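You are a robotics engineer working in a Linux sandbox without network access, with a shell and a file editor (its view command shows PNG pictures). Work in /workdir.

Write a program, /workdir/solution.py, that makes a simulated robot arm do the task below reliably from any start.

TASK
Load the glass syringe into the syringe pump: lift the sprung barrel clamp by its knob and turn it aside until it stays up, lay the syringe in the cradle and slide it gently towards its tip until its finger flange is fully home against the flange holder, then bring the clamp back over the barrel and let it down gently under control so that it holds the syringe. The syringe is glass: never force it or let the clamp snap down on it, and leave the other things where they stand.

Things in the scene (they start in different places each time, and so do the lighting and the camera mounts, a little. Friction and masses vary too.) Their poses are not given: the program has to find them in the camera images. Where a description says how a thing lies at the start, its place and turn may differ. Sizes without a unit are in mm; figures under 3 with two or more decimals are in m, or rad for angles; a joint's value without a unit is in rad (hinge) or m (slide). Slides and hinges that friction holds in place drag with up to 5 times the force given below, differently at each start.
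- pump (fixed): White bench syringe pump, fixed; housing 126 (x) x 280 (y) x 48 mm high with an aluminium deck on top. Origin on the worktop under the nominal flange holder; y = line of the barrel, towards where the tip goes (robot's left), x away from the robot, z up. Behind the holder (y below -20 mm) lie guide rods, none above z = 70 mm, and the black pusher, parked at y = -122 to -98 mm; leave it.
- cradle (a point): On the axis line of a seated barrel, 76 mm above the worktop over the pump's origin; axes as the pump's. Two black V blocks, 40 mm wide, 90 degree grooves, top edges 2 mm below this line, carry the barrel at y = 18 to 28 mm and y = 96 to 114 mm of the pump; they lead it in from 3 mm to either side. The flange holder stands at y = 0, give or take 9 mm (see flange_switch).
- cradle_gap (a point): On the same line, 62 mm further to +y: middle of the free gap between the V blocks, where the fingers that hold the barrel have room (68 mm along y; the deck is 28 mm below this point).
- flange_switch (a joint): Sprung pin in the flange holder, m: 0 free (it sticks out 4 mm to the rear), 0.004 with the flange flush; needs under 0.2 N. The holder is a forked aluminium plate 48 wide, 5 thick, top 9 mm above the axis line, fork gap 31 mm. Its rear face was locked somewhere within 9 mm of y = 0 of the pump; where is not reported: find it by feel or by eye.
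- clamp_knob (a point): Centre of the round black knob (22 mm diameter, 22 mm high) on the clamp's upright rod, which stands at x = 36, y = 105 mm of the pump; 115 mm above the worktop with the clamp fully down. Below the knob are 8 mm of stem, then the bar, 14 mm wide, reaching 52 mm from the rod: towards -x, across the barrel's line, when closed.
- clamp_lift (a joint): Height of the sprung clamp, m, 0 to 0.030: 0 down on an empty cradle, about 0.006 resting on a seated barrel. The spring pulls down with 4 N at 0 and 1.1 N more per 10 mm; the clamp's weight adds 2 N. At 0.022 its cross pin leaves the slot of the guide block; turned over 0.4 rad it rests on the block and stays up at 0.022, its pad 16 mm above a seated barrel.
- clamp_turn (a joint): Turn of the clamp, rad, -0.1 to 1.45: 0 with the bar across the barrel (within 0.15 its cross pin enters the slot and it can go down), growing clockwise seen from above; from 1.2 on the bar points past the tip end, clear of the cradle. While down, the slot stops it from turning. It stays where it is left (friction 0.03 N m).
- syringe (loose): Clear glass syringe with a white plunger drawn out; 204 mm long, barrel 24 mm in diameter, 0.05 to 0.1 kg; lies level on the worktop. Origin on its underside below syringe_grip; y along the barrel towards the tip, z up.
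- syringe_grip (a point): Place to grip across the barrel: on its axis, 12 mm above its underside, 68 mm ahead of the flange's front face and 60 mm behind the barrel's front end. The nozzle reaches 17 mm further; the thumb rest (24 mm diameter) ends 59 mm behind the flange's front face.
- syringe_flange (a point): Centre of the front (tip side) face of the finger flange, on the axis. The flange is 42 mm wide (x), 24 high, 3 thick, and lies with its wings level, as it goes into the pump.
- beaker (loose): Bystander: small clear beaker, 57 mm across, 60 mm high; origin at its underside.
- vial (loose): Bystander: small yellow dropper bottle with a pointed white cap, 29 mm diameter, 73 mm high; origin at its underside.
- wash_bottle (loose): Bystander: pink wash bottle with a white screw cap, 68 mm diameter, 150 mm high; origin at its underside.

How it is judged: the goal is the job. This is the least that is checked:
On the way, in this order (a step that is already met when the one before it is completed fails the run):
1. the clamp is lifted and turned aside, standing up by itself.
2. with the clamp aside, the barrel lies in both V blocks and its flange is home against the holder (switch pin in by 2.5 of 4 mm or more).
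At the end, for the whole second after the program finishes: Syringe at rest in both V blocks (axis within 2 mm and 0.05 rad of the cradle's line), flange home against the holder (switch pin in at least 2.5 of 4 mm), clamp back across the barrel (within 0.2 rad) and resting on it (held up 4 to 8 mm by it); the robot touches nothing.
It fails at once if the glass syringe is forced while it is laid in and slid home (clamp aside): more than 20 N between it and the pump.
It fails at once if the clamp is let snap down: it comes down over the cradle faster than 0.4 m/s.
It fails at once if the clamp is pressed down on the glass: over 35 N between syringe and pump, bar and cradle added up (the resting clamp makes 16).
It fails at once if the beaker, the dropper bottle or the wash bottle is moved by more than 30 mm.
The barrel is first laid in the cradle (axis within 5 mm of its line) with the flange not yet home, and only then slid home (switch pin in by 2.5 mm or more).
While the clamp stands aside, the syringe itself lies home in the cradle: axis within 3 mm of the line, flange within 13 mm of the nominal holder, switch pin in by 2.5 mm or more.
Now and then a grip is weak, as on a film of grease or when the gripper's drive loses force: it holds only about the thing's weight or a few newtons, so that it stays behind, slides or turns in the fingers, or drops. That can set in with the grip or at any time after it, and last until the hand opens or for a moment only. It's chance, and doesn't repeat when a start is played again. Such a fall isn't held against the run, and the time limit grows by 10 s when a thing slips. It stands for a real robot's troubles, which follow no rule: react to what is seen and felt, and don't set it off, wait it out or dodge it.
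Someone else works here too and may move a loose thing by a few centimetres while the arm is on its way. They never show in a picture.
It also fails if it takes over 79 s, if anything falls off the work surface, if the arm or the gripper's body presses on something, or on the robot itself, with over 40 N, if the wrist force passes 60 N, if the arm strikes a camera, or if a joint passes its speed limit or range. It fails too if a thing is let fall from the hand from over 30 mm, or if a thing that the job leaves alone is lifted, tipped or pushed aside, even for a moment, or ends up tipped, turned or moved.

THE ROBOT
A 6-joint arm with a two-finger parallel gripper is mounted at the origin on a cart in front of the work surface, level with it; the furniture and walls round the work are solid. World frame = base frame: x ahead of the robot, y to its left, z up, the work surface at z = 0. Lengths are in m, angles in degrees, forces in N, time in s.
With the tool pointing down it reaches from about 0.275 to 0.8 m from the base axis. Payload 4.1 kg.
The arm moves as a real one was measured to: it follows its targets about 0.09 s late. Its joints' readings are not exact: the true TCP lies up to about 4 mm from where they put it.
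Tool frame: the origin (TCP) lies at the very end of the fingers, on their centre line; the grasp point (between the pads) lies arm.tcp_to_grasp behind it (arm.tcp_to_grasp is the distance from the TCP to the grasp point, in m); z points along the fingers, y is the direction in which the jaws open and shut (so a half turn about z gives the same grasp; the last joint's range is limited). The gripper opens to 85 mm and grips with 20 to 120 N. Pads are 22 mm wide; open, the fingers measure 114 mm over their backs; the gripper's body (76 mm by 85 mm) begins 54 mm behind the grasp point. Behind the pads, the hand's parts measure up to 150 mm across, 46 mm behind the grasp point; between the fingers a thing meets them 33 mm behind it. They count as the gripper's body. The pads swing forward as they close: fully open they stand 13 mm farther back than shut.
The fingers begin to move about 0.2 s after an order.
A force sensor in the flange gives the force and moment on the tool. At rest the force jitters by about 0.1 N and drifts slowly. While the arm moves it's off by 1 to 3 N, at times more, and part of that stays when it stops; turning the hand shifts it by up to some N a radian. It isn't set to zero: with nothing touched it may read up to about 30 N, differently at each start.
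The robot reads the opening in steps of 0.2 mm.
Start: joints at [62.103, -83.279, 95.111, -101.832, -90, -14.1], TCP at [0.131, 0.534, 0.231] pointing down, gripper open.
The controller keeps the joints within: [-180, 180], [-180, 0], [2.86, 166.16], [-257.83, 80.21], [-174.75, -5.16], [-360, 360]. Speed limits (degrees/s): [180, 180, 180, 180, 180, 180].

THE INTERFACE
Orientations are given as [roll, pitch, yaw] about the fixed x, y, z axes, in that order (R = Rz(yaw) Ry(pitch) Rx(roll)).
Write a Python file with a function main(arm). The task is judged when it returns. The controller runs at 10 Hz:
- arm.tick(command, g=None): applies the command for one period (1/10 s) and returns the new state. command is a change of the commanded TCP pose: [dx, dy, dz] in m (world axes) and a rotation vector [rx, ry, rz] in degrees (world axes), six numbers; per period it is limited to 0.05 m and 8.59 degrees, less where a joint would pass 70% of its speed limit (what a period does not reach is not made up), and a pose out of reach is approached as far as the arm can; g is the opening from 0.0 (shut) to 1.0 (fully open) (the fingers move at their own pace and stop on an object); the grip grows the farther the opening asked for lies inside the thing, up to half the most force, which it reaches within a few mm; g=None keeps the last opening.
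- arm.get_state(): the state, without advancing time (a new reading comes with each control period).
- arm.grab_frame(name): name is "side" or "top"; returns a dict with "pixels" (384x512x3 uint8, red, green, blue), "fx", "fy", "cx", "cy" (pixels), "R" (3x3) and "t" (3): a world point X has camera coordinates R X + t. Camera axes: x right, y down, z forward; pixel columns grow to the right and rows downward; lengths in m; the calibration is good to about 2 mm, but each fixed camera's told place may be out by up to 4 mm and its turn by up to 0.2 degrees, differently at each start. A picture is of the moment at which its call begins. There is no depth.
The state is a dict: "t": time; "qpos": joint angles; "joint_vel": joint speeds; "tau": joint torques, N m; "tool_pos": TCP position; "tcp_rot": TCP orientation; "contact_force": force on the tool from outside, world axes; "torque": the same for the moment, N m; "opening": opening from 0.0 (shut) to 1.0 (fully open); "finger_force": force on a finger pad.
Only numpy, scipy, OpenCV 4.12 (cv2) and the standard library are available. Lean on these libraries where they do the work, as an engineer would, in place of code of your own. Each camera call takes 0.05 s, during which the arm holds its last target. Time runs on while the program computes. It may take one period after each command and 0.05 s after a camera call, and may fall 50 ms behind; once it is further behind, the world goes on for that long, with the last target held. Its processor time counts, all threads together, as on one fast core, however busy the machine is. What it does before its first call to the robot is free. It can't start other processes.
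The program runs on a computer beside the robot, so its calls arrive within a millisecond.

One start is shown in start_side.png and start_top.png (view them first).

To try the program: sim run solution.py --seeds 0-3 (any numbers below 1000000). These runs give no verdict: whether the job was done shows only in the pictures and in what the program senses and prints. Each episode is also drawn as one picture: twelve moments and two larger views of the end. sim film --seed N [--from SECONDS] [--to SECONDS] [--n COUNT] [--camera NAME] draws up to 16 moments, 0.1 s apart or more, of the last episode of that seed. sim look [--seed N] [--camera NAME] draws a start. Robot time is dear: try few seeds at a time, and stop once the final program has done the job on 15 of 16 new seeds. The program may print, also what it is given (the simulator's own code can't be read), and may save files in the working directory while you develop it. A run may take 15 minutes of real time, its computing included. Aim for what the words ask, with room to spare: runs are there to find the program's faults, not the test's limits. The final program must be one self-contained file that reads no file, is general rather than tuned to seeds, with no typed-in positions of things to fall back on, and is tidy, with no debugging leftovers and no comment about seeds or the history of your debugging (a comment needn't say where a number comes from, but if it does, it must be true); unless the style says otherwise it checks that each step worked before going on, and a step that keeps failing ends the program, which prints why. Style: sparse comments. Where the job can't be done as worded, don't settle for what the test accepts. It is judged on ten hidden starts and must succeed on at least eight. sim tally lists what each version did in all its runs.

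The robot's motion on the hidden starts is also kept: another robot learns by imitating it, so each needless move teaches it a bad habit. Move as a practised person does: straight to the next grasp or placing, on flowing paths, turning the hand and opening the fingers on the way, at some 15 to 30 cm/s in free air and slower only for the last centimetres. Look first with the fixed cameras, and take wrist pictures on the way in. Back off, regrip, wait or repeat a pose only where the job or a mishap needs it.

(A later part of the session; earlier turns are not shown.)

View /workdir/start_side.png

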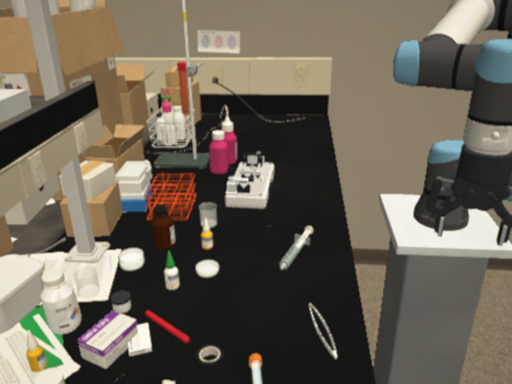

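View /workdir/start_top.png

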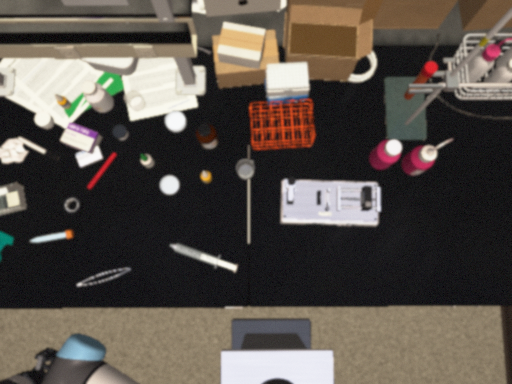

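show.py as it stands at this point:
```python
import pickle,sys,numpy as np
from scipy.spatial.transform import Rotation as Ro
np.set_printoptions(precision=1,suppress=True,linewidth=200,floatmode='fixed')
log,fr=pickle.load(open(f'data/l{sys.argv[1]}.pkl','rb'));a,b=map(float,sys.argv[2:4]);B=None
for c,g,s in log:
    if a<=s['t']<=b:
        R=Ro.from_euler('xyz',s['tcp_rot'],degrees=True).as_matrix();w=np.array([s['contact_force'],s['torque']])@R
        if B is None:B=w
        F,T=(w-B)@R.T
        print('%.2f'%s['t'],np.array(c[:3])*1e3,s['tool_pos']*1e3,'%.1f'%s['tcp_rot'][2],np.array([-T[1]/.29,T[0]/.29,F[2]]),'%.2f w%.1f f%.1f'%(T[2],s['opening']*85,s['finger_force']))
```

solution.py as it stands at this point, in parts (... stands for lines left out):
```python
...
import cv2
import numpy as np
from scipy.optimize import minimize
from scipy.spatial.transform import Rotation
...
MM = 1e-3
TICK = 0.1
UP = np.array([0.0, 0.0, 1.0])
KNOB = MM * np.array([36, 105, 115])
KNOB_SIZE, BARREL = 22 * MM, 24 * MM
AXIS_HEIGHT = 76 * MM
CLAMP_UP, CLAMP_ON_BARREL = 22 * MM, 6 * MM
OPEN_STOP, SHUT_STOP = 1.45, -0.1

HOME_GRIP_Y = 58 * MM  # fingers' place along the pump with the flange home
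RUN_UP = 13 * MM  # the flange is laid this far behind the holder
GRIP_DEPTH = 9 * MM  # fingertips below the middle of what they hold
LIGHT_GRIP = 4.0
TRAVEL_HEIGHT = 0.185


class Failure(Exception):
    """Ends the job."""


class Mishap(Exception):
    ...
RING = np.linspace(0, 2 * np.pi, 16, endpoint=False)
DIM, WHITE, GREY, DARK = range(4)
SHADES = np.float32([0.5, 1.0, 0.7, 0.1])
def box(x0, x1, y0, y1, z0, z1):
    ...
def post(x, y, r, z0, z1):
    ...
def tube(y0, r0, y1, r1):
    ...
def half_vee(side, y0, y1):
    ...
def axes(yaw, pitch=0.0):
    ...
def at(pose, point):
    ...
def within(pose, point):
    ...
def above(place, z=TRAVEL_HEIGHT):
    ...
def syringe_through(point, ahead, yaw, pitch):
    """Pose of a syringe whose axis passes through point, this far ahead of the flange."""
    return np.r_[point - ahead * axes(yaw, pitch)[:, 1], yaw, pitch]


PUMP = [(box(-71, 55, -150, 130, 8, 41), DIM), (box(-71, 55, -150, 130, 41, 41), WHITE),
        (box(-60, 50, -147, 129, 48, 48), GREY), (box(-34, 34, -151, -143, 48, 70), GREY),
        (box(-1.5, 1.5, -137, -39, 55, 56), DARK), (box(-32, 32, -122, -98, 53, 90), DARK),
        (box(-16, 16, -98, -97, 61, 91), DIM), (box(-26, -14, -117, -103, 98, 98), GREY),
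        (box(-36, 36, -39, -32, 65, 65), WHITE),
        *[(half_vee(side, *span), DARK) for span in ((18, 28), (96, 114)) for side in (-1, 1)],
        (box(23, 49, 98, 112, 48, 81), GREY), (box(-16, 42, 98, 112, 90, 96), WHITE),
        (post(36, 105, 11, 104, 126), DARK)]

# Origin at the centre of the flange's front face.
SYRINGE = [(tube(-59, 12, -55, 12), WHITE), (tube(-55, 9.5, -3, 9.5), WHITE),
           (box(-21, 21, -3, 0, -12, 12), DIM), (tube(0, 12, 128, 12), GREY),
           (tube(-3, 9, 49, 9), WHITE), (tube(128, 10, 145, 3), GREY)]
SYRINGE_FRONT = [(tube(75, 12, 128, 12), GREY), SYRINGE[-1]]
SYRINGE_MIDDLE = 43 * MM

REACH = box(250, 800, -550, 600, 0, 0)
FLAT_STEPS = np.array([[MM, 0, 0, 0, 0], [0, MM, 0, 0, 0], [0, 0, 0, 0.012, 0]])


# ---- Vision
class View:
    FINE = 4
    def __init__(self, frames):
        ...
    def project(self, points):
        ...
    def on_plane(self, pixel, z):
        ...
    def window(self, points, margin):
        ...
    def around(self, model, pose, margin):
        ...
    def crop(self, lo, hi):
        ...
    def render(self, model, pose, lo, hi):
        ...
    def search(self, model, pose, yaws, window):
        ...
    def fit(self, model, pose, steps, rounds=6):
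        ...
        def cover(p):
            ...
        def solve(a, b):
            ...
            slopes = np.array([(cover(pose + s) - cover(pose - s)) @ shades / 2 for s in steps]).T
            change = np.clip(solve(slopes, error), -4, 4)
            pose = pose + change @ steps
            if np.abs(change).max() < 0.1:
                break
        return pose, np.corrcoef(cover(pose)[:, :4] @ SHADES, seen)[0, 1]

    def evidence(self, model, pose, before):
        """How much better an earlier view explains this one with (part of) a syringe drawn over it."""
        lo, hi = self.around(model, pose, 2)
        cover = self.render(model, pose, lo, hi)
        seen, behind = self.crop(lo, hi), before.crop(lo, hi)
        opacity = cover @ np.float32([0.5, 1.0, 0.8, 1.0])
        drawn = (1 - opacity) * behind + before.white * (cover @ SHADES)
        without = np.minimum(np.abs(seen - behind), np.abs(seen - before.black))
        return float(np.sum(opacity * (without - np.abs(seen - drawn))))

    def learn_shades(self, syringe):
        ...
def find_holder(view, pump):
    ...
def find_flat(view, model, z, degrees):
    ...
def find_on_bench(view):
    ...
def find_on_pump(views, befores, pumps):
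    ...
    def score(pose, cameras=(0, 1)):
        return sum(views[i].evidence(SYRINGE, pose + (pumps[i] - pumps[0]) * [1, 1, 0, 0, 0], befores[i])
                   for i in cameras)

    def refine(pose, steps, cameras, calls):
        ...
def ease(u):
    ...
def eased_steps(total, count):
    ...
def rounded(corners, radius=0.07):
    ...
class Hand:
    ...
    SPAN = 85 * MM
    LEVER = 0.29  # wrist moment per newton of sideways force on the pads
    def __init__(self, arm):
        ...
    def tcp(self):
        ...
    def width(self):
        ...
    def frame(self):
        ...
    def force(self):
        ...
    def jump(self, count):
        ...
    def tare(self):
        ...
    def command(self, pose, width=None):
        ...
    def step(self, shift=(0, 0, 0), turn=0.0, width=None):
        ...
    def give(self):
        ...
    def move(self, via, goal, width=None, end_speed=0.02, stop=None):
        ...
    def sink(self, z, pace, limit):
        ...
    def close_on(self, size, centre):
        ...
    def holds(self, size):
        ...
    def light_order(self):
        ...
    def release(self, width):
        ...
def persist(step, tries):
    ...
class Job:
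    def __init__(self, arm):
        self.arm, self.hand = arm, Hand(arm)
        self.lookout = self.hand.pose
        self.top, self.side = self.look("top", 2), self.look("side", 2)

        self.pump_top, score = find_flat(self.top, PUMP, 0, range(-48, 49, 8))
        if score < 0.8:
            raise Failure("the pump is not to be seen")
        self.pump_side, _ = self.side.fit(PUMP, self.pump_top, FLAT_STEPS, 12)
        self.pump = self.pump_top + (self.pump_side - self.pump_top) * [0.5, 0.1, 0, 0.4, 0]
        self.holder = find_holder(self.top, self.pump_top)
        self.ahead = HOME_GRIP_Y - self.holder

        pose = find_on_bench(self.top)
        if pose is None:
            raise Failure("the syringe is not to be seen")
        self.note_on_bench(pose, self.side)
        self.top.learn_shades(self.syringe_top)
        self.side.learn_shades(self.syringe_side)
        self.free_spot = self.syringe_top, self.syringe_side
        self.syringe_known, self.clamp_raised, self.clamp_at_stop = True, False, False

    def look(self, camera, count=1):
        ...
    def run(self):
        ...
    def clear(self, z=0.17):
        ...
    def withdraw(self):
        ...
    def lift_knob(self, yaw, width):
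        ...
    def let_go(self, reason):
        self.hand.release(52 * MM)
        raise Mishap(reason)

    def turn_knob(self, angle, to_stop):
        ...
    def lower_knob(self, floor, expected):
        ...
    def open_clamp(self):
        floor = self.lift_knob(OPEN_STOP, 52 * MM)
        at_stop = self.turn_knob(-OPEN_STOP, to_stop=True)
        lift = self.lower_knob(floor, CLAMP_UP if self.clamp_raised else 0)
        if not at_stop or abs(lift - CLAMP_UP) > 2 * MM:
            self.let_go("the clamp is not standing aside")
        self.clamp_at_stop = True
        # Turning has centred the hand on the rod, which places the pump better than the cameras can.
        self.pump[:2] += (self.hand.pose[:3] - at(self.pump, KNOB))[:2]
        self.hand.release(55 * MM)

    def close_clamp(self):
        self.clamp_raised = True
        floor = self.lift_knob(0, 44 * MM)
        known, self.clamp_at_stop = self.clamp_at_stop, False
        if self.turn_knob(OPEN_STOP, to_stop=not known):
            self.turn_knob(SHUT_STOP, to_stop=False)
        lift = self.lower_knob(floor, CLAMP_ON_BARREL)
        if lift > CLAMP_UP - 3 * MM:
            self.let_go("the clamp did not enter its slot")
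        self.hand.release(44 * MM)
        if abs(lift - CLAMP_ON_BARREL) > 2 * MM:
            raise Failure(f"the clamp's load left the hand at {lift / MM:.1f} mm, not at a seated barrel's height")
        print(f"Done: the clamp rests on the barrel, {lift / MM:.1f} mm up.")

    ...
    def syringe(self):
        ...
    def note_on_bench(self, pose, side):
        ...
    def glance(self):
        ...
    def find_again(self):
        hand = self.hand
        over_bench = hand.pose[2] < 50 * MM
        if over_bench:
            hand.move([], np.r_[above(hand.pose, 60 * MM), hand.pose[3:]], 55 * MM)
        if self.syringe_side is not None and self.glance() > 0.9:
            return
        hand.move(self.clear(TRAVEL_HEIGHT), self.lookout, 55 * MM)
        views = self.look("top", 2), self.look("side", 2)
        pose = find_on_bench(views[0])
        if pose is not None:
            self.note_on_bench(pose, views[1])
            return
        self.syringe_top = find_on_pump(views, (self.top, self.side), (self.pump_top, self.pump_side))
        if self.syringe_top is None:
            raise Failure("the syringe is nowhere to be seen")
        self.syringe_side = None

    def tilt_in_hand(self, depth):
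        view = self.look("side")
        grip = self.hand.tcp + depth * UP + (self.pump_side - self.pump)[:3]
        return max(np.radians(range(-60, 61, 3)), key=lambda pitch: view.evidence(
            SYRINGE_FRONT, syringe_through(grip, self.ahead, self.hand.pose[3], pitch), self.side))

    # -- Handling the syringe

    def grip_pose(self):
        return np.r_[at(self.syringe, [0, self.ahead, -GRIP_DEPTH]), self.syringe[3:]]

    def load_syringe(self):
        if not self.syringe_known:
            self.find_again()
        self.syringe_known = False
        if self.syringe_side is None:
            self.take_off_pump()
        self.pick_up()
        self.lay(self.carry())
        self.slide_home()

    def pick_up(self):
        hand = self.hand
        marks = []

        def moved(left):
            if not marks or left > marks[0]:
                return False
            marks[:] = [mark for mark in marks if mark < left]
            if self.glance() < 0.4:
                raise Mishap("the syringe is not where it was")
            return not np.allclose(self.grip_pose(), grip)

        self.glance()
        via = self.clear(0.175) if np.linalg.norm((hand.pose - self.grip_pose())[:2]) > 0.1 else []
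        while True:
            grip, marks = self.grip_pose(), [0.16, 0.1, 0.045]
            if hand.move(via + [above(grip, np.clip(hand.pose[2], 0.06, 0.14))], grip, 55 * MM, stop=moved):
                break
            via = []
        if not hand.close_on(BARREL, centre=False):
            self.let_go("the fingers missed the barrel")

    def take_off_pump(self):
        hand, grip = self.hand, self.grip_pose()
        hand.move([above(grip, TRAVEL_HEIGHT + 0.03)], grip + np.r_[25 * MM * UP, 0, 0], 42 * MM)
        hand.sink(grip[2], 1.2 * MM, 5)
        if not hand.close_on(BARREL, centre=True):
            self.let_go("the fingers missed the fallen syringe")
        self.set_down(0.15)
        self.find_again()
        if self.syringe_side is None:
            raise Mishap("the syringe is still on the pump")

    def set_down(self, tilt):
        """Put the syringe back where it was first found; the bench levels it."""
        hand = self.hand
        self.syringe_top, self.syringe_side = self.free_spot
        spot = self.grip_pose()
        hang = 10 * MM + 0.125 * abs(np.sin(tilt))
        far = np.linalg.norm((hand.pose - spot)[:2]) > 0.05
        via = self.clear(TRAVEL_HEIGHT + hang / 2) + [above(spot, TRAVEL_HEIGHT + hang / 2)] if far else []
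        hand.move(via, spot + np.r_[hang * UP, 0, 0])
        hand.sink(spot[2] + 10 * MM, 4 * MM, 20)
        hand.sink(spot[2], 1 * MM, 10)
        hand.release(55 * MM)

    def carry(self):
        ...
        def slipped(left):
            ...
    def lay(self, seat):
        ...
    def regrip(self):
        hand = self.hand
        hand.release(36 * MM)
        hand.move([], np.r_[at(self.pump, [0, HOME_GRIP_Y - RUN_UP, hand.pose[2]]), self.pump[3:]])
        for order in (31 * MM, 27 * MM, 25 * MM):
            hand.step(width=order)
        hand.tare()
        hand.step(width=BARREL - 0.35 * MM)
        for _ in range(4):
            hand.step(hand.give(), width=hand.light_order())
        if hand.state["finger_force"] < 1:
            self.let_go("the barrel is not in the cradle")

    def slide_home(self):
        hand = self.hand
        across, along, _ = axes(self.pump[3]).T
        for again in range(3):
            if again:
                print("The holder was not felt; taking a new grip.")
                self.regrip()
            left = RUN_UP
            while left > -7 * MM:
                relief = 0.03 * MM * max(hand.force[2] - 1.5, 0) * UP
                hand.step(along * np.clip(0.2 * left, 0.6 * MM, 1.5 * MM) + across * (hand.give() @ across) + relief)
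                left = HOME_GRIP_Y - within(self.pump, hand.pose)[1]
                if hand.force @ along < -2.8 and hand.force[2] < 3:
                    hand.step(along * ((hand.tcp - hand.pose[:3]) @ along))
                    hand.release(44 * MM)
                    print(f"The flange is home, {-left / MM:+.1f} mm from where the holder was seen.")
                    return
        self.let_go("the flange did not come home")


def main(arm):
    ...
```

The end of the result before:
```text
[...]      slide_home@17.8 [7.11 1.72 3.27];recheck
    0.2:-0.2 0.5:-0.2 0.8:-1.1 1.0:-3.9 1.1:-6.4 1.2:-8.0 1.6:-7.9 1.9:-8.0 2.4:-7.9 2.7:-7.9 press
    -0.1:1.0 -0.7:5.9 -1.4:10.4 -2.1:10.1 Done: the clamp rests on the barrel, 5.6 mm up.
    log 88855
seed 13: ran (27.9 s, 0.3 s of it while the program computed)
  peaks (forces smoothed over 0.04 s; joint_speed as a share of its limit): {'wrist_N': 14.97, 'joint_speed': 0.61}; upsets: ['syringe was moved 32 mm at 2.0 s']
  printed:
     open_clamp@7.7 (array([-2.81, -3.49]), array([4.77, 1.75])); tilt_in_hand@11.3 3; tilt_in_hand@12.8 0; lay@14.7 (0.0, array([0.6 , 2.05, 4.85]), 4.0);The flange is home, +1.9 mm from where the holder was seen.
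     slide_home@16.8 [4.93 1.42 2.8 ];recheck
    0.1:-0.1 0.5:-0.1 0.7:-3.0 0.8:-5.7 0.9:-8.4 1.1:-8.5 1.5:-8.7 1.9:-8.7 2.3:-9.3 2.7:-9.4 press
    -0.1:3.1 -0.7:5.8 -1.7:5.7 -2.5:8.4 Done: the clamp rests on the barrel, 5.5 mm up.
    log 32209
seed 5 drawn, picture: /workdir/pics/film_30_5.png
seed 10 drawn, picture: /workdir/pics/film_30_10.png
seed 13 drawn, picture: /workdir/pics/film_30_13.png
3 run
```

```bash
cd /workdir; cat > inj.py <<'E'

_sh=Job.slide_home
def sh(s):
    _sh(s);h=s.hand; al=axes(s.pump[3])[:,1]
    for T in (0,80,0,80):
        for i in range(T):h.step()
        s.regrip();p=h.tcp
        print('\nwait',T,end=': ')
        while h.force@al>-2.8: h.step(al*.0003);print('%.2f:%.1f'%((h.tcp-p)@al*1e3,h.force@al),end=' ')
        h.step(al*((h.tcp-h.pose[:3])@al));h.release(.044)
Job.slide_home=sh
E
cat solution.py trc.py inj.py harness.py > dev.py; sim run dev.py --seeds 15-17
```

```text
seed 15: ran (49.13 s, 0.33 s of it while the program computed)
  peaks (forces smoothed over 0.04 s; joint_speed as a share of its limit): {'wrist_N': 13.38, 'joint_speed': 0.57}
  printed:
     open_clamp@8.4 (array([ 3.65, -1.19]), array([ 4.64, -9.72])); tilt_in_hand@11.7 0; tilt_in_hand@13.0 3; lay@14.8 (0.3, array([0.58, 2.32, 4.56]), 4.2);The flange is home, -1.1 mm from where the holder was seen.
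     slide_home@16.4 [4.51 2.06 3.96];
    wait 0: 0.14:-0.1 0.36:-0.1 0.64:-0.1 0.82:-2.0 0.90:-4.0 
    wait 80: 0.11:-0.1 0.36:-0.1 0.48:-2.5 0.56:-4.5 
    wait 0: 0.14:-0.2 0.36:-0.2 0.47:-2.4 0.57:-4.4 
    wait 80: 0.13:-0.1 0.35:-0.1 0.47:-2.4 0.55:-4.4 Done: the clamp rests on the barrel, 5.6 mm up.
    log 58414
seed 16: ran (42.86 s, 0.31 s of it while the program computed)
  peaks (forces smoothed over 0.04 s; joint_speed as a share of its limit): {'wrist_N': 41.0, 'joint_speed': 0.55}; upsets: ['syringe was moved 20 mm at 10.0 s']
  printed:
     open_clamp@8.9 (array([5.64, 2.97]), array([-1.34,  0.08])); tilt_in_hand@13.0 60;Mishap: the syringe turned in the fingers
     find_again@18.4 (array([ -8.73, 456.69,  12.  ]), array([14.29,  0.  ]), False); tilt_in_hand@20.5 60;Mishap: the syringe turned in the fingers
     find_again@26.0 (array([ -8.73, 456.69,  12.  ]), array([14.29,  0.  ]), False); tilt_in_hand@28.1 60;Mishap: the syringe turned in the fingers
     find_again@33.5 (array([ -8.73, 456.69,  12.  ]), array([14.29,  0.  ]), False); tilt_in_hand@35.6 60;Mishap: the syringe turned in the fingers
    Stopped: gave up after 4 tries: the syringe turned in the fingers
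    log 93354
seed 17: ran (50.71 s, 0.41 s of it while the program computed)
  peaks (forces smoothed over 0.04 s; joint_speed as a share of its limit): {'wrist_N': 9.53, 'joint_speed': 0.51}
  printed:
     open_clamp@8.8 (array([ 6.25, -1.57]), array([ 1.95, 10.45])); tilt_in_hand@12.7 -3; tilt_in_hand@14.5 3; lay@16.6 (-0.4, array([0.48, 2.17, 5.02]), 4.0);The flange is home, -1.1 mm from where the holder was seen.
     slide_home@18.2 [3.3  1.5  3.75];
    wait 0: 0.10:-0.1 0.34:-0.1 0.54:-1.3 0.63:-2.9 
    wait 80: 0.12:-0.1 0.34:-0.1 0.54:-1.5 0.61:-3.1 
    wait 0: 0.11:-0.1 0.33:-0.1 0.52:-1.6 0.60:-3.2 
    wait 80: 0.12:-0.2 0.35:-0.2 0.51:-1.7 0.60:-3.2 Done: the clamp rests on the barrel, 5.9 mm up.
    log 85934
seed 15 drawn, picture: /workdir/pics/film_33_15.png
seed 16 drawn, picture: /workdir/pics/film_33_16.png
seed 17 drawn, picture: /workdir/pics/film_33_17.png
3 run
```

```bash
cd /workdir; python3 show.py 93354 11.4 18 | awk 'NR<22||NR>48'; python3 - <<'E'
from solution import *
import pickle
log,fr=pickle.load(open('data/l93354.pkl','rb'));row=[]
for i,n,f in fr[4:]:
    s=log[i-1][2]
    if s['opening']<.4:
        u,v=View([f]).project(s['tool_pos']).astype(int);print(u,v,s['tool_pos'])
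        for g in(f,fr[2][2]):row.append(cv2.resize(g['pixels'][v-70:v+70,u-50:u+50,::-1],None,fx=4,fy=4,interpolation=cv2.INTER_CUBIC))
cv2.imwrite('pics/r.png',np.hstack(row[:4]))
E
```

View /workdir/pics/r.png

```text
11.46 [  0.0   0.0 -10.5] [578.7 291.5  19.1] 100.3 [-0.0  0.0  0.0] 0.00 w54.9 f0.0
11.56 [ 0.0  0.0 -6.5] [578.6 291.4   9.4] 100.3 [ 0.1 -0.1  0.9] -0.01 w54.9 f0.0
11.66 [ 0.0  0.0 -0.5] [579.3 291.6   5.4] 100.3 [-11.9  -4.6  35.9] -0.03 w54.9 f17.5
11.76 [0.0 0.0 0.0] [579.4 291.7   5.4] 100.3 [-13.8  -5.7  37.0] -0.05 w54.9 f18.0
11.86 [-0.1 -0.1  0.0] [579.4 291.7   5.4] 100.3 [-13.4  -5.5  35.9] -0.05 w54.9 f17.5
11.96 [-0.1 -0.0  0.0] [581.4 291.9   6.4] 100.3 [ 8.4  1.2 26.1] -0.05 w48.1 f12.8
12.06 [2.0 0.6 0.0] [579.9 291.7   4.3] 100.3 [-0.5 -0.2  0.1] 0.00 w41.0 f0.0
12.16 [1.2 0.5 0.0] [580.7 292.1   3.1] 100.3 [0.1 0.0 1.0] 0.01 w34.0 f0.0
12.26 [1.3 0.5 0.0] [582.0 292.6   3.0] 100.3 [ 0.1 -0.0  1.3] 0.00 w26.9 f0.0
12.36 [1.3 0.5 0.0] [583.4 293.2   3.3] 100.3 [-1.0 -0.5  4.4] -0.03 w21.7 f58.7
12.46 [1.2 0.5 0.0] [584.7 293.6   3.3] 100.3 [-0.8 -0.5  4.3] -0.02 w21.7 f58.7
12.56 [0.0 0.0 7.3] [585.2 293.9   4.8] 100.3 [ 0.0  0.0 -0.9] 0.01 w21.7 f58.7
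12.66 [ 0.0  0.0 13.3] [585.3 293.9  12.8] 100.3 [ 0.1  0.0 -1.3] 0.00 w21.7 f58.7
12.76 [ 0.0  0.0 19.3] [585.3 293.9  26.9] 100.3 [ 0.0 -0.0 -1.5] 0.00 w21.7 f58.7
12.86 [ 0.0  0.0 25.3] [585.4 294.0  47.1] 100.3 [ 0.1  0.0 -0.7] 0.01 w21.7 f58.7
12.96 [ 0.0  0.0 28.0] [585.6 294.0  72.5] 100.3 [ 0.1  0.0 -1.1] 0.01 w21.7 f58.7
13.11 [-11.2   0.6  10.7] [582.7 294.2  98.4] 100.2 [ 0.5 -0.1 -1.1] -0.00 w21.7 f58.7
13.21 [-8.3  0.4  8.0] [573.3 294.7 107.8] 100.3 [ 0.1 -0.1  0.1] -0.00 w21.7 f58.7
13.31 [-5.4  0.3  5.2] [565.5 295.1 115.3] 100.4 [-0.0  0.1 -0.6] 0.02 w21.7 f58.7
13.41 [-1.3  0.1  1.3] [560.9 295.4 119.9] 100.4 [ 0.0 -0.0  0.2] 0.02 w21.7 f58.7
13.51 [0.0 0.0 0.0] [559.4 295.4 121.2] 100.4 [ 0.1 -0.1  0.1] 0.01 w21.7 f58.7
16.31 [ 0.0 -0.0 -0.3] [559.1 295.4  13.5] 100.4 [ 0.1  0.0 -0.2] 0.01 w21.7 f58.7
16.41 [0.0 0.0 0.0] [559.2 295.4  12.9] 100.4 [0.1 0.0 0.2] 0.01 w21.7 f58.7
16.51 [ 0.0  0.0 -1.0] [559.3 295.4  12.7] 100.4 [0.1 0.0 0.3] 0.00 w21.7 f58.7
16.61 [-0.0  0.0 -1.0] [559.3 295.4  11.8] 100.4 [ 0.1 -0.0  0.3] 0.00 w21.7 f58.7
16.71 [-0.0 -0.0 -1.0] [559.2 295.4  10.8] 100.4 [ 0.1 -0.1  0.4] 0.00 w21.7 f58.7
16.81 [ 0.0 -0.0 -1.0] [559.2 295.4   9.8] 100.4 [ 0.1 -0.1  0.9] 0.00 w21.7 f58.7
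16.91 [ 0.0 -0.0 -1.0] [559.2 295.4   8.8] 100.4 [ 0.2 -0.1  0.9] -0.01 w21.7 f58.7
17.01 [ 0.0 -0.0 -1.0] [559.2 295.4   7.8] 100.4 [ 0.1 -0.0  0.4] -0.00 w21.7 f58.7
17.11 [-0.0 -0.0 -1.0] [559.3 295.4   6.8] 100.4 [0.1 0.0 0.2] 0.01 w21.7 f58.7
17.21 [-0.0  0.0 -1.0] [559.2 295.4   5.8] 100.4 [ 0.1 -0.1  0.5] -0.00 w21.7 f58.7
17.31 [ 0.0 -0.0 -1.0] [559.2 295.4   4.8] 100.4 [ 0.1 -0.0  0.4] 0.00 w21.7 f58.7
17.41 [-0.0 -0.0 -1.0] [559.2 295.4   3.8] 100.4 [ 0.1 -0.0  0.4] 0.01 w21.7 f58.7
17.51 [0.0 0.0 0.0] [559.4 295.4   3.3] 100.4 [-1.0 -0.5  5.6] -0.01 w21.7 f59.2
17.61 [0.0 0.0 0.0] [559.4 295.4   3.3] 100.4 [-1.0 -0.5  5.5] -0.01 w21.7 f59.1
17.71 [0.0 0.0 0.0] [559.3 295.4   3.1] 100.4 [-0.1 -0.1  2.1] 0.01 w23.7 f4.5
17.81 [0.0 0.0 0.0] [559.3 295.4   3.0] 100.4 [ 0.2 -0.0  1.4] 0.02 w27.6 f0.0
17.91 [0.0 0.0 6.0] [559.1 295.3   4.5] 100.4 [ 0.1 -0.0  0.6] 0.01 w40.8 f0.0
237 157 [ 0.59023673 -0.11359049  0.12967542]
219 238 [0.5856239  0.29402382 0.07253408]
230 240 [0.5592742  0.29544251 0.06782804]
230 240 [0.55927036 0.29538841 0.06783106]
230 240 [0.55924861 0.29537893 0.0677011 ]
```

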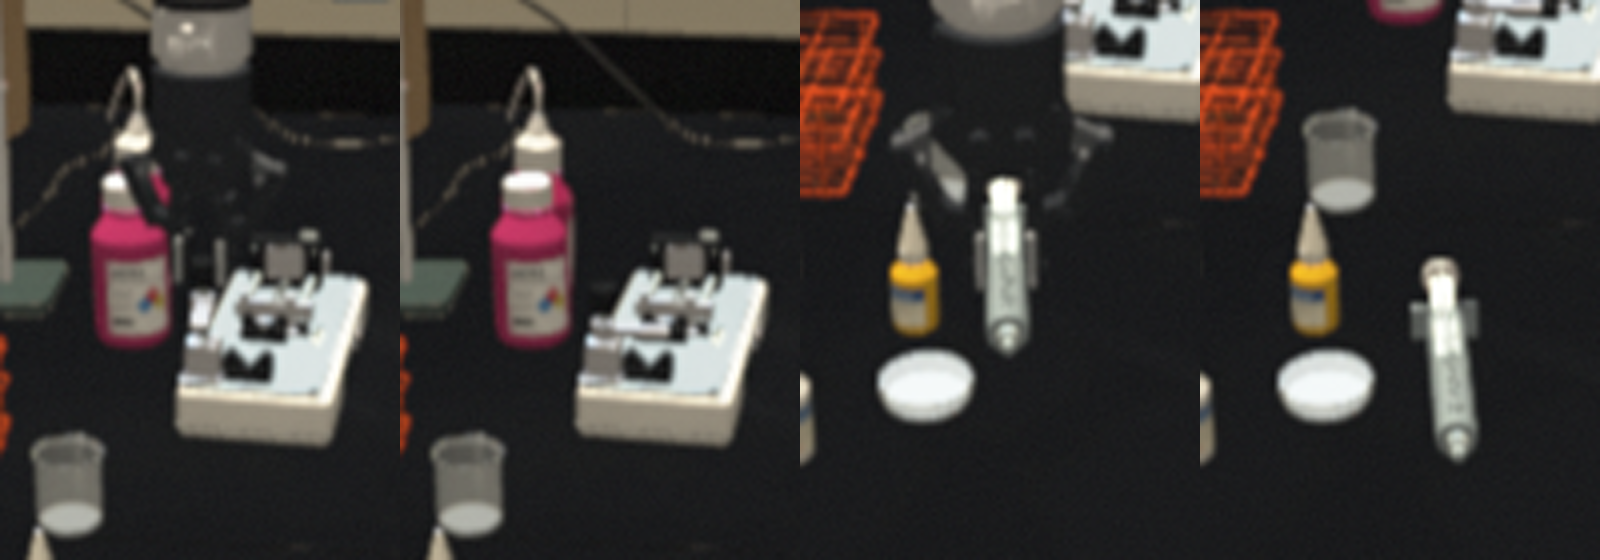

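```bash
cd /workdir; cat > ed.py <<'E'
def edit(*pairs):
    s=open('solution.py').read()
    for a,b in pairs:
        assert s.count(a)==1,(s.count(a),a)
        s=s.replace(a,b)
    open('solution.py','w').write(s)
E
python3 - <<'E'
from ed import edit
edit(("SYRINGE_FRONT = [(tube(75, 12, 128, 12), GREY), SYRINGE[-1]]\n",""),
('''    def evidence(self, model, pose, before):
        """How much better an earlier view explains this one with (part of) a syringe drawn over it."""
        lo, hi = self.around(model, pose, 2)
        cover = self.render(model, pose, lo, hi)
''','''    def evidence(self, pose, before, first_row=0):
        """How much better an earlier view explains this one with a syringe drawn over it."""
        lo, hi = self.around(SYRINGE, pose, 2)
        lo[1] = np.clip(first_row, lo[1], hi[1] - 2)
        cover = self.render(SYRINGE, pose, lo, hi)
'''),
("evidence(SYRINGE, pose + (pumps[i] - pumps[0]) * [1, 1, 0, 0, 0], befores[i])\n                   for i","evidence(pose + (pumps[i] - pumps[0]) * [1, 1, 0, 0, 0], befores[i]) for i"),
('''        return max(np.radians(range(-60, 61, 3)), key=lambda pitch: view.evidence(
            SYRINGE_FRONT, syringe_through(grip, self.ahead, self.hand.pose[3], pitch), self.side))''',
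'''        below_palm = view.project(grip + 10 * MM * UP)[1]
        return max(np.radians(range(-48, 49, 3)), key=lambda pitch: view.evidence(
            syringe_through(grip, self.ahead, self.hand.pose[3], pitch), self.side, below_palm))'''),
('''    def load_syringe(self):''','''    def room_for_fingers(self):
        """Grip pose and opening that keep the fingers' backs off the syringe's neighbours."""
        x, y = MM * np.array(np.meshgrid(np.arange(20, 71), np.arange(-18, 19, 2), indexing="ij"))
        gaps = []
        for side in (-1, 1):
            grid = self.top.project(at(self.syringe_top, np.dstack([side * x, self.ahead + y, 0 * x])))
            strip = cv2.remap(self.top.grey, np.float32(grid), None, cv2.INTER_LINEAR)
            free = x[strip > self.top.black + 45].min(initial=1)
            gaps.append(np.clip(free - BARREL / 2 - FINGER_ROOM, 3.5 * MM, self.finger_gap))
        pose = self.grip_pose()
        pose[:3] = at(pose, [(gaps[1] - gaps[0]) / 2, 0, 0])
        return pose, BARREL + sum(gaps)

    def load_syringe(self):'''),
("LIGHT_GRIP = 4.0\n","FINGER_ROOM = 28 * MM  # wanted between a pad's face and anything behind it\nLIGHT_GRIP = 4.0\n"),
("        self.free_spot =","        self.finger_gap = 10 * MM\n        self.free_spot ="),
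('''        def moved(left):
''','''        def moved(left):
            if hand.jump(3)[0] > 10:
                self.finger_gap = 5 * MM
                hand.step((hand.tcp[2] + 2 * MM - hand.pose[2]) * UP)
                raise Mishap("a finger met something beside the syringe")
'''),
("return not np.allclose(self.grip_pose(), grip)","return not np.array_equal(self.syringe, aim)"),
('''            grip, marks = self.grip_pose(), [0.16, 0.1, 0.045]
''','''            aim, marks = self.syringe, [0.16, 0.1, 0.05]
            grip, width = self.room_for_fingers()
'''),
("grip, 55 * MM, stop=moved","grip, width, stop=moved"),
("        self.hand.release(55 * MM)\n","        self.hand.release(44 * MM)\n"),
("        hand.release(55 * MM)\n","        hand.release(36 * MM)\n"),
("np.r_[above(hand.pose, 60 * MM), hand.pose[3:]], 55 * MM)","np.r_[above(hand.pose, 60 * MM), hand.pose[3:]], 36 * MM)"),
("self.lookout, 55 * MM)","self.lookout, 44 * MM)"),
("        self.hand.release(52 * MM)\n","        self.hand.release(38 * MM)\n"),
("        over_bench = hand.pose[2] < 50 * MM\n        if over_bench:","        if hand.pose[2] < 50 * MM:"),
)
E
cat > t4.py <<'E'
from solution import *
import pickle,glob,sys
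np.set_printoptions(precision=1,suppress=True)
for k in sys.argv[1:] or glob.glob('data/l*.pkl'):
    log,fr=pickle.load(open(k,'rb'));q=[f for _,_,f in fr[:4]]
    class A:
        get_state=lambda s:log[0][2]
        grab_frame=lambda s,n:q.pop(0)
    j=Job(A())
    i=next(i for i in range(50,200) if log[i][2]['finger_force']<1 and log[i-3][2]['finger_force']>30)
    j.pump[:2]+=(log[i][2]['tool_pos']-at(j.pump,KNOB))[:2];o=[]
    for n,c,f in fr[4:]:
        s=log[n-1][2]
        if s['finger_force']>30 and s['tool_pos'][2]>.06:
            j.hand.state=s;j.hand.pose[3]=np.radians(s['tcp_rot'][2]-90);q.append(f);o.append('%d:%d'%(s['tool_pos'][2]*1e3,round(np.degrees(j.tilt_in_hand(.0087)))))
    print(k,j.room_for_fingers()[1],*o)
    if '93354' in k:
        for dx in (0,5,10,15,20):
            print(dx,j.room_for_fingers());j.syringe_top=j.syringe_top+[.005,-.001,0,0,0]
E
OPENBLAS_NUM_THREADS=1 python3 t4.py
cat > inj.py <<'E'

_m0=main
def main(arm):
    S=dict(n=None,on=False)
    class W:
        get_state=lambda s:arm.get_state()
        grab_frame=lambda s,n:arm.grab_frame(n)
        def tick(s,c,g=None):
            st=arm.get_state();p=st['tool_pos']
            if p[2]<.01 and st['finger_force']>30:S['on']=True
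            if S['on'] and S['n'] is None and WHEN(p,c,within(JOB.pump,p)):S['n']=N;print(' INJECT@%.1f'%st['t'],end='')
            if S['n']: 
                S['n']-=1
                if g>26/85:S['n']=0
                else:g=WID/85
            return arm.tick(c,g)
    _m0(W())
E
cat > ri.sh <<'E'
# seed, condition, ticks, width
(cat solution.py trc.py; echo "WHEN=lambda p,c,q:$2;N=$3;WID=$4"; cat inj.py harness.py) > dev$1.py; sim run dev$1.py --seeds $1
E
bash ri.sh 16 'p[2]>.02' 8 23.93; bash ri.sh 18 'True' 4 25;  bash ri.sh 19 'c[2]<0 and .05<p[2]<.14 and q[1]<.1' 4 26
```

```text
data/l76877.pkl 0.044 95:3 170:3 184:-9 184:0 184:3 156:0 97:-18 72:0
data/l40111.pkl 0.044 123:3 181:3 185:3 184:3 184:-36 176:3 117:0 77:0
data/l79064.pkl 0.044 95:0 170:0 185:-3 184:0 152:27 95:33 71:3
data/l48188.pkl 0.044 95:3 170:3 185:3 184:3 184:0 184:0 148:0 92:-6
data/l93354.pkl 0.0375 72:3 67:3 67:3 67:3
0 (array([0.6, 0.3, 0. , 0.2, 0. ]), np.float64(0.0375))
5 (array([0.6, 0.3, 0. , 0.2, 0. ]), np.float64(0.0375))
10 (array([0.6, 0.3, 0. , 0.2, 0. ]), np.float64(0.0375))
15 (array([0.6, 0.3, 0. , 0.2, 0. ]), np.float64(0.0375))
20 (array([0.6, 0.3, 0. , 0.2, 0. ]), np.float64(0.0375))
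data/l85934.pkl 0.044 68:-3 177:0
data/l22652.pkl 0.044 68:3 150:3 184:3 184:3 184:33 185:-42 185:0 177:0 118:0 78:-3
data/l48914.pkl 0.044 95:0 170:0 184:-6 184:0 162:6 102:-12 73:0
data/l37716.pkl 0.044 95:0 170:0 185:0 184:3 185:0 184:3 155:9 97:3 72:0
data/l58414.pkl 0.044 68:-3 177:0
data/l82488.pkl 0.044 67:3 149:3 184:24 184:-3 184:0 184:3 146:6 91:-6
data/l88855.pkl 0.044 67:3 176:0
data/l29424.pkl 0.044 67:3 178:0
data/l13384.pkl 0.044 67:3 150:3 184:24 185:-3 184:3 184:0 179:0 122:0 79:0
data/l32209.pkl 0.044 67:0 175:0
data/l23519.pkl 0.044 67:3 149:3 184:3 184:3 184:-3 184:24 184:15 184:9 146:12 91:24
data/l45748.pkl 0.044 123:3 181:3 185:3 184:3 154:15 96:6 71:3
seed 16: ran (29.81 s, 0.36 s of it while the program computed)
  peaks (forces smoothed over 0.04 s; joint_speed as a share of its limit): {'wrist_N': 8.84, 'joint_speed': 0.55}; upsets: ['syringe was moved 20 mm at 10.1 s']
  printed:
     open_clamp@9.0 (array([5.66, 3.  ]), array([-1.33,  0.12])); INJECT@12.6 tilt_in_hand@12.8 0;Mishap: the syringe slipped out of the fingers
     find_again@13.8 (array([  1.8 , 450.69,  12.  ]), array([10.38,  0.  ]), False); tilt_in_hand@16.5 0; tilt_in_hand@18.4 0; lay@20.5 (-0.6, array([0.9 , 0.93, 2.87]), 4.0);The flange is home, -0.4 mm from where the holder was seen.
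     slide_home@22.2 [6.71 1.11 2.34];Done: the clamp rests on the barrel, 5.5 mm up.
    log 93354
seed 16 drawn, picture: /workdir/pics/film_34_16.png
1 run
seed 18: ran (27.5 s, 0.3 s of it while the program computed)
  peaks (forces smoothed over 0.04 s; joint_speed as a share of its limit): {'wrist_N': 15.88, 'joint_speed': 0.58}; upsets: ['syringe was moved 35 mm at 9.8 s']
  printed:
     open_clamp@8.3 (array([ 2.9 , -5.13]), array([ 2.38, -6.51])); INJECT@11.8Mishap: the syringe slipped out of the fingers
     find_again@12.3 (array([-13.39, 504.8 ,  12.  ]), array([-15.69,   0.  ]), False); tilt_in_hand@14.2 0; tilt_in_hand@16.2 0; lay@18.1 (0.2, array([0.27, 1.87, 2.96]), 4.0);The flange is home, +0.1 mm from where the holder was seen.
     slide_home@19.9 [5.55 1.87 2.96];Done: the clamp rests on the barrel, 5.6 mm up.
    log 34211
seed 18 drawn, picture: /workdir/pics/film_35_18.png
1 run
seed 19: ran (49.45 s, 1.55 s of it while the program computed)
  peaks (forces smoothed over 0.04 s; joint_speed as a share of its limit): {'wrist_N': 16.98, 'joint_speed': 0.54}
  printed:
     open_clamp@8.0 (array([ 2.3 , -6.75]), array([-2.17, -5.5 ])); tilt_in_hand@11.6 0; tilt_in_hand@13.4 0; INJECT@13.7Mishap: the syringe slipped out of the fingers
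     find_again@17.3 (array([ -0.14, -15.8 ,  77.28]), array([-0.54, -0.17]), True); find_again@32.4 (array([-128.22,  378.27,   12.  ]), array([30.44,  0.  ]), False); tilt_in_hand@36.2 0; tilt_in_hand@38.0 0; lay@40.0 (-0.1, array([0.44, 0.84, 2.39]), 3.9);The flange is home, +0.7 mm from where the holder was seen.
     slide_home@41.9 [5.28 0.88 2.39];Done: the clamp rests on the barrel, 5.6 mm up.
    log 43625
seed 19 drawn, picture: /workdir/pics/film_36_19.png
1 run
```

```bash
cd /workdir; bash ri.sh 20 'p[2]>.01' 9 23.86; bash ri.sh 21 'p[2]>.18' 9 23.87
python3 - <<'E'
s=open('t4.py').read()
a=s.index("            j.hand.state=s")
s=s[:a]+'''            v=View([f]);grip=s['tool_pos']+.0087*UP+(j.pump_side-j.pump)[:3];row=v.project(grip+.01*UP)[1];P=np.arange(-48,49,3)
            e=np.array([v.evidence(syringe_through(grip,j.ahead,np.radians(s['tcp_rot'][2]-90),np.radians(p)),j.side,row) for p in P])/j.side.white
            o.append('%d:%d(%.0f,%.0f)'%(s['tool_pos'][2]*1e3,P[e.argmax()],e.max(),e.max()-e[abs(P)<=3].max()))
    print(k[5:],*o)
    if '93354' in k:
        x,y=MM*np.array(np.meshgrid(np.arange(100,-60,-.25),np.arange(80,-80,-.25),indexing='ij'))
        cv2.imwrite('pics/r.png',cv2.remap(j.top.grey,np.float32(j.top.project(at(j.syringe_top,np.dstack([x,j.ahead+y,0*x])))),None,1).astype('u1'))
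'''
open('t4.py','w').write(s)
E
OPENBLAS_NUM_THREADS=1 python3 t4.py
```

View /workdir/pics/r.png

```text
seed 20: ran (30.33 s, 0.33 s of it while the program computed)
  peaks (forces smoothed over 0.04 s; joint_speed as a share of its limit): {'wrist_N': 9.57, 'joint_speed': 0.56}; upsets: ['syringe was moved 26 mm at 1.8 s']
  printed:
     open_clamp@8.8 (array([3.89, 2.75]), array([-3.1 ,  6.06])); INJECT@12.6 tilt_in_hand@12.9 0;Mishap: the syringe slipped out of the fingers
     find_again@13.9 (array([-122.84,  525.4 ,   12.  ]), array([10.15,  0.  ]), False); tilt_in_hand@16.6 0; tilt_in_hand@18.9 0; lay@21.0 (-0.9, array([0.54, 2.5 , 3.42]), 4.0);The flange is home, -0.5 mm from where the holder was seen.
     slide_home@22.7 [5.33 2.13 2.4 ];Done: the clamp rests on the barrel, 5.5 mm up.
    log 48971
seed 20 drawn, picture: /workdir/pics/film_37_20.png
1 run
seed 21: ran (37.18 s, 0.33 s of it while the program computed)
  peaks (forces smoothed over 0.04 s; joint_speed as a share of its limit): {'wrist_N': 12.78, 'joint_speed': 0.52}
  printed:
     open_clamp@8.1 (array([-1.02, -4.94]), array([ 3.32, -7.9 ])); tilt_in_hand@11.2 0; INJECT@11.7 tilt_in_hand@12.3 21;Mishap: the syringe turned in the fingers
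     find_again@20.2 (array([-121.65,  152.34,   12.  ]), array([-43.35,   0.  ]), False); tilt_in_hand@24.8 0; tilt_in_hand@25.6 3; lay@27.8 (-0.5, array([0.54, 3.26, 4.58]), 4.0);The flange is home, +0.7 mm from where the holder was seen.
     slide_home@29.7 [4.09 1.87 1.9 ];Done: the clamp rests on the barrel, 5.8 mm up.
    log 19938
seed 21 drawn, picture: /workdir/pics/film_38_21.png
1 run
l43625.pkl 67:0(103,0) 177:0(42,0) 67:0(103,0) 176:0(42,0)
l76877.pkl 95:3(79,0) 170:3(59,0) 184:-9(-11,0) 184:0(-2,0) 184:3(27,0) 156:0(25,0) 97:-18(-12,0) 72:0(-3,0)
l40111.pkl 123:3(76,0) 181:3(65,0) 185:3(58,0) 184:3(51,0) 184:-36(39,1) 176:3(31,0) 117:0(3,0) 77:0(-3,0)
l79064.pkl 95:0(59,0) 170:0(17,0) 185:-3(15,0) 184:0(43,0) 152:27(20,4) 95:33(4,2) 71:3(3,0)
l48971.pkl 67:0(77,0) 175:0(34,0)
l48188.pkl 95:3(84,0) 170:3(53,0) 185:3(8,0) 184:3(-6,0) 184:0(32,0) 184:0(29,0) 148:0(25,0) 92:-6(-9,1)
l93354.pkl 67:0(80,0) 67:0(83,0) 181:0(26,0)
l85934.pkl 68:-3(74,0) 177:0(31,0)
l22652.pkl 68:3(66,0) 150:3(63,0) 184:3(47,0) 184:3(41,0) 184:33(14,2) 185:-42(10,4) 185:0(20,0) 177:0(19,0) 118:0(14,0) 78:-3(-5,0)
l48914.pkl 95:0(76,0) 170:0(10,0) 184:-6(-3,1) 184:0(30,0) 162:6(44,1) 102:-12(7,1) 73:0(8,0)
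l37716.pkl 95:0(81,0) 170:0(71,0) 185:0(60,0) 184:3(52,0) 185:0(27,0) 184:3(30,0) 155:9(21,0) 97:3(-1,0) 72:0(-1,0)
l58414.pkl 68:-3(91,0) 177:0(43,0)
l82488.pkl 67:3(90,0) 149:3(70,0) 184:24(8,1) 184:-3(5,0) 184:0(25,0) 184:3(30,0) 146:6(17,0) 91:-6(1,0)
l88855.pkl 67:3(56,0) 176:0(32,0)
l29424.pkl 67:3(81,0) 178:0(18,0)
l19938.pkl 67:0(65,0) 67:0(-10,0) 178:0(32,0)
l13384.pkl 67:3(67,0) 150:3(65,0) 184:24(-4,1) 185:-3(-2,0) 184:3(31,0) 184:0(49,0) 179:0(47,0) 122:0(13,0) 79:0(1,0)
l32209.pkl 67:0(95,0) 175:0(41,0)
l34211.pkl 67:0(80,0) 178:0(39,0)
l23519.pkl 67:3(92,0) 149:3(84,0) 184:3(52,0) 184:3(5,0) 184:-3(6,0) 184:24(3,4) 184:15(9,1) 184:9(30,1) 146:12(19,1) 91:24(-0,2)
l45748.pkl 123:3(68,0) 181:3(64,0) 185:3(51,0) 184:3(46,0) 154:15(26,2) 96:6(0,1) 71:3(1,0)
```

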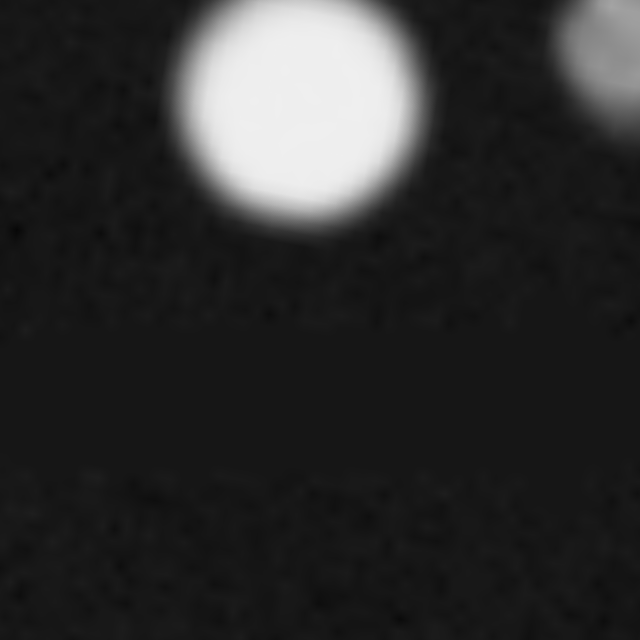

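```bash
cd /workdir; python3 - <<'E'
from ed import edit
edit(('''        return max(np.radians(range(-48, 49, 3)), key=lambda pitch: view.evidence(
            syringe_through(grip, self.ahead, self.hand.pose[3], pitch), self.side, below_palm))''',
'''        pitches = np.radians(range(-48, 49, 3))
        scores = np.array([view.evidence(syringe_through(grip, self.ahead, self.hand.pose[3], pitch),
                                         self.side, below_palm) for pitch in pitches])
        clear_cut = scores.max() - scores[np.abs(pitches) < 0.06].max() > 7 * self.side.white
        return pitches[scores.argmax()] if clear_cut else 0.0'''),
('''        if self.syringe_side is None:
            self.take_off_pump()
        self.pick_up()
        self.lay(self.carry())
        self.slide_home()
''','''        if self.lies_in_cradle():
            grip = at(self.pump, [0, HOME_GRIP_Y - RUN_UP, AXIS_HEIGHT - GRIP_DEPTH])
            self.hand.move([above(grip)], np.r_[grip, self.pump[3:]], 36 * MM)
            self.grip_lightly()
        else:
            if self.syringe_side is None:
                self.take_off_pump()
            self.pick_up()
            self.lay(self.carry())
        self.slide_home()

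    def lies_in_cradle(self):
        x, y, z = within(self.pump, self.syringe) - [0, self.holder, AXIS_HEIGHT]
        askew = np.abs(self.syringe - self.pump)[3:].max()
        return np.hypot(x, z) < 4 * MM and askew < 0.04 and y < -2 * MM
'''),
('''self.pump[3:]])
        for order in (31''','''self.pump[3:]])
        self.grip_lightly()

    def grip_lightly(self):
        hand = self.hand
        for order in (31'''),
)
s=open('solution.py').read()
a=s.index("    def slide_home");b=s.index("def main")
s=s[:a]+'''    def slide(self):
        """Slide towards the tip until stopped; returns how far short of the expected place, or None."""
        hand = self.hand
        across, along, _ = axes(self.pump[3]).T
        left = RUN_UP
        while left > -7 * MM:
            relief = 0.03 * MM * max(hand.force[2] - 1.5, 0) * UP
            hand.step(along * np.clip(0.2 * left, 0.6 * MM, 1.5 * MM) + across * (hand.give() @ across) + relief)
            left = HOME_GRIP_Y - within(self.pump, hand.pose)[1]
            if hand.force @ along < -2.8 and hand.force[2] < 3:
                hand.step(along * ((hand.tcp - hand.pose[:3]) @ along))
                return left
        return None

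    def slide_home(self):
        short = self.slide()
        if short is None or short > 5 * MM:
            for _ in range(2):
                print("The holder was not felt where it was seen; taking a new grip.")
                self.regrip()
                short = self.slide()
                if short is not None:
                    break
            else:
                self.let_go("the flange did not come home")
        self.hand.release(44 * MM)
        print(f"The flange is home, {-short / MM:+.1f} mm from where it was expected to stop.")


'''+s[b:]
open('solution.py','w').write(s)
E
bash ri.sh 22 'p[2]>.01' 9 23.79; bash ri.sh 23 'p[2]>.1' 1 23.95; bash ri.sh 24 'c[2]<0 and .05<p[2]<.12 and q[1]<.1' 4 26;  bash ri.sh 25 'q[1]<.11' 4 26
```

```text
seed 22: ran (25.42 s, 0.32 s of it while the program computed)
  peaks (forces smoothed over 0.04 s; joint_speed as a share of its limit): {'wrist_N': 9.88, 'joint_speed': 0.59}
  printed:
     open_clamp@8.0 (array([3.3, 5. ]), array([ 4.93, -3.39])); INJECT@11.4 tilt_in_hand@11.7 0; tilt_in_hand@13.6 0; lay@15.8 (-0.9, array([0.61, 1.61, 2.51]), 4.0);The flange is home, +1.3 mm from where it was expected to stop.
     slide_home@17.8 [6.83 1.3  1.97];Done: the clamp rests on the barrel, 5.6 mm up.
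    log 73530
seed 22 drawn, picture: /workdir/pics/film_39_22.png
1 run
seed 23: ran (33.73 s, 0.53 s of it while the program computed)
  peaks (forces smoothed over 0.04 s; joint_speed as a share of its limit): {'wrist_N': 8.98, 'joint_speed': 0.53}; upsets: ['syringe was moved 27 mm at 1.7 s']
  printed:
     open_clamp@8.2 (array([2.76, 1.33]), array([ 0.52, -7.36])); tilt_in_hand@12.0 0; INJECT@12.3Mishap: the syringe slipped out of the fingers
     find_again@14.7 (array([-131.67,  363.76,   12.  ]), array([18.69,  0.  ]), False); tilt_in_hand@18.8 0; tilt_in_hand@20.5 0;The barrel shifted in the fingers; taking a new grip in the cradle.
     lay@24.6 (-1.3, array([0.61, 0.56, 1.03]), 6.3);The flange is home, -1.7 mm from where it was expected to stop.
     slide_home@26.1 [7.44 0.75 1.68];Done: the clamp rests on the barrel, 5.5 mm up.
    log 86030
seed 23 drawn, picture: /workdir/pics/film_40_23.png
1 run
seed 24: ran (45.61 s, 1.51 s of it while the program computed)
  peaks (forces smoothed over 0.04 s; joint_speed as a share of its limit): {'wrist_N': 35.19, 'joint_speed': 0.56}; upsets: ['syringe was moved 35 mm at 2.4 s']
  printed:
     open_clamp@8.5 (array([ 3.99, -4.32]), array([3.47, 0.73])); tilt_in_hand@11.6 0; tilt_in_hand@12.8 0; INJECT@13.3Mishap: the syringe slipped out of the fingers
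     find_again@17.2 (array([ -0.09, -11.73,  79.21]), array([-0.16,  4.62]), True); find_again@29.3 (array([-12.74, 293.42,  12.  ]), array([-3.08,  0.  ]), False);Mishap: the syringe slipped out of the fingers
     find_again@31.0 (array([-12.74, 293.42,  12.  ]), array([-3.08,  0.  ]), False); tilt_in_hand@32.9 0; tilt_in_hand@34.3 0; lay@36.3 (-0.3, array([0.59, 2.28, 4.36]), 4.0);The flange is home, -0.5 mm from where it was expected to stop.
     slide_home@38.0 [4.76 1.86 3.41];Done: the clamp rests on the barrel, 5.6 mm up.
    log 81849
seed 24 drawn, picture: /workdir/pics/film_41_24.png
1 run
seed 25: ran (44.83 s, 1.38 s of it while the program computed)
  peaks (forces smoothed over 0.04 s; joint_speed as a share of its limit): {'wrist_N': 15.4, 'joint_speed': 0.59}
  printed:
     open_clamp@8.7 (array([6.55, 3.03]), array([ 5.61, -5.92])); tilt_in_hand@12.2 0; INJECT@13.9 tilt_in_hand@14.0 0;Mishap: the syringe slipped out of the fingers
     find_again@17.5 (array([  1.61, -22.11,  76.91]), array([-0.12,  4.86]), True); find_again@30.1 (array([  5.97, 391.72,  12.  ]), array([-25.54,   0.  ]), False); tilt_in_hand@32.0 0; tilt_in_hand@33.7 0; lay@35.6 (-0.0, array([0.39, 1.37, 3.09]), 3.1);The flange is home, -1.1 mm from where it was expected to stop.
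     slide_home@37.2 [4.17 1.16 2.4 ];Done: the clamp rests on the barrel, 5.6 mm up.
    log 79939
seed 25 drawn, picture: /workdir/pics/film_42_25.png
1 run
```

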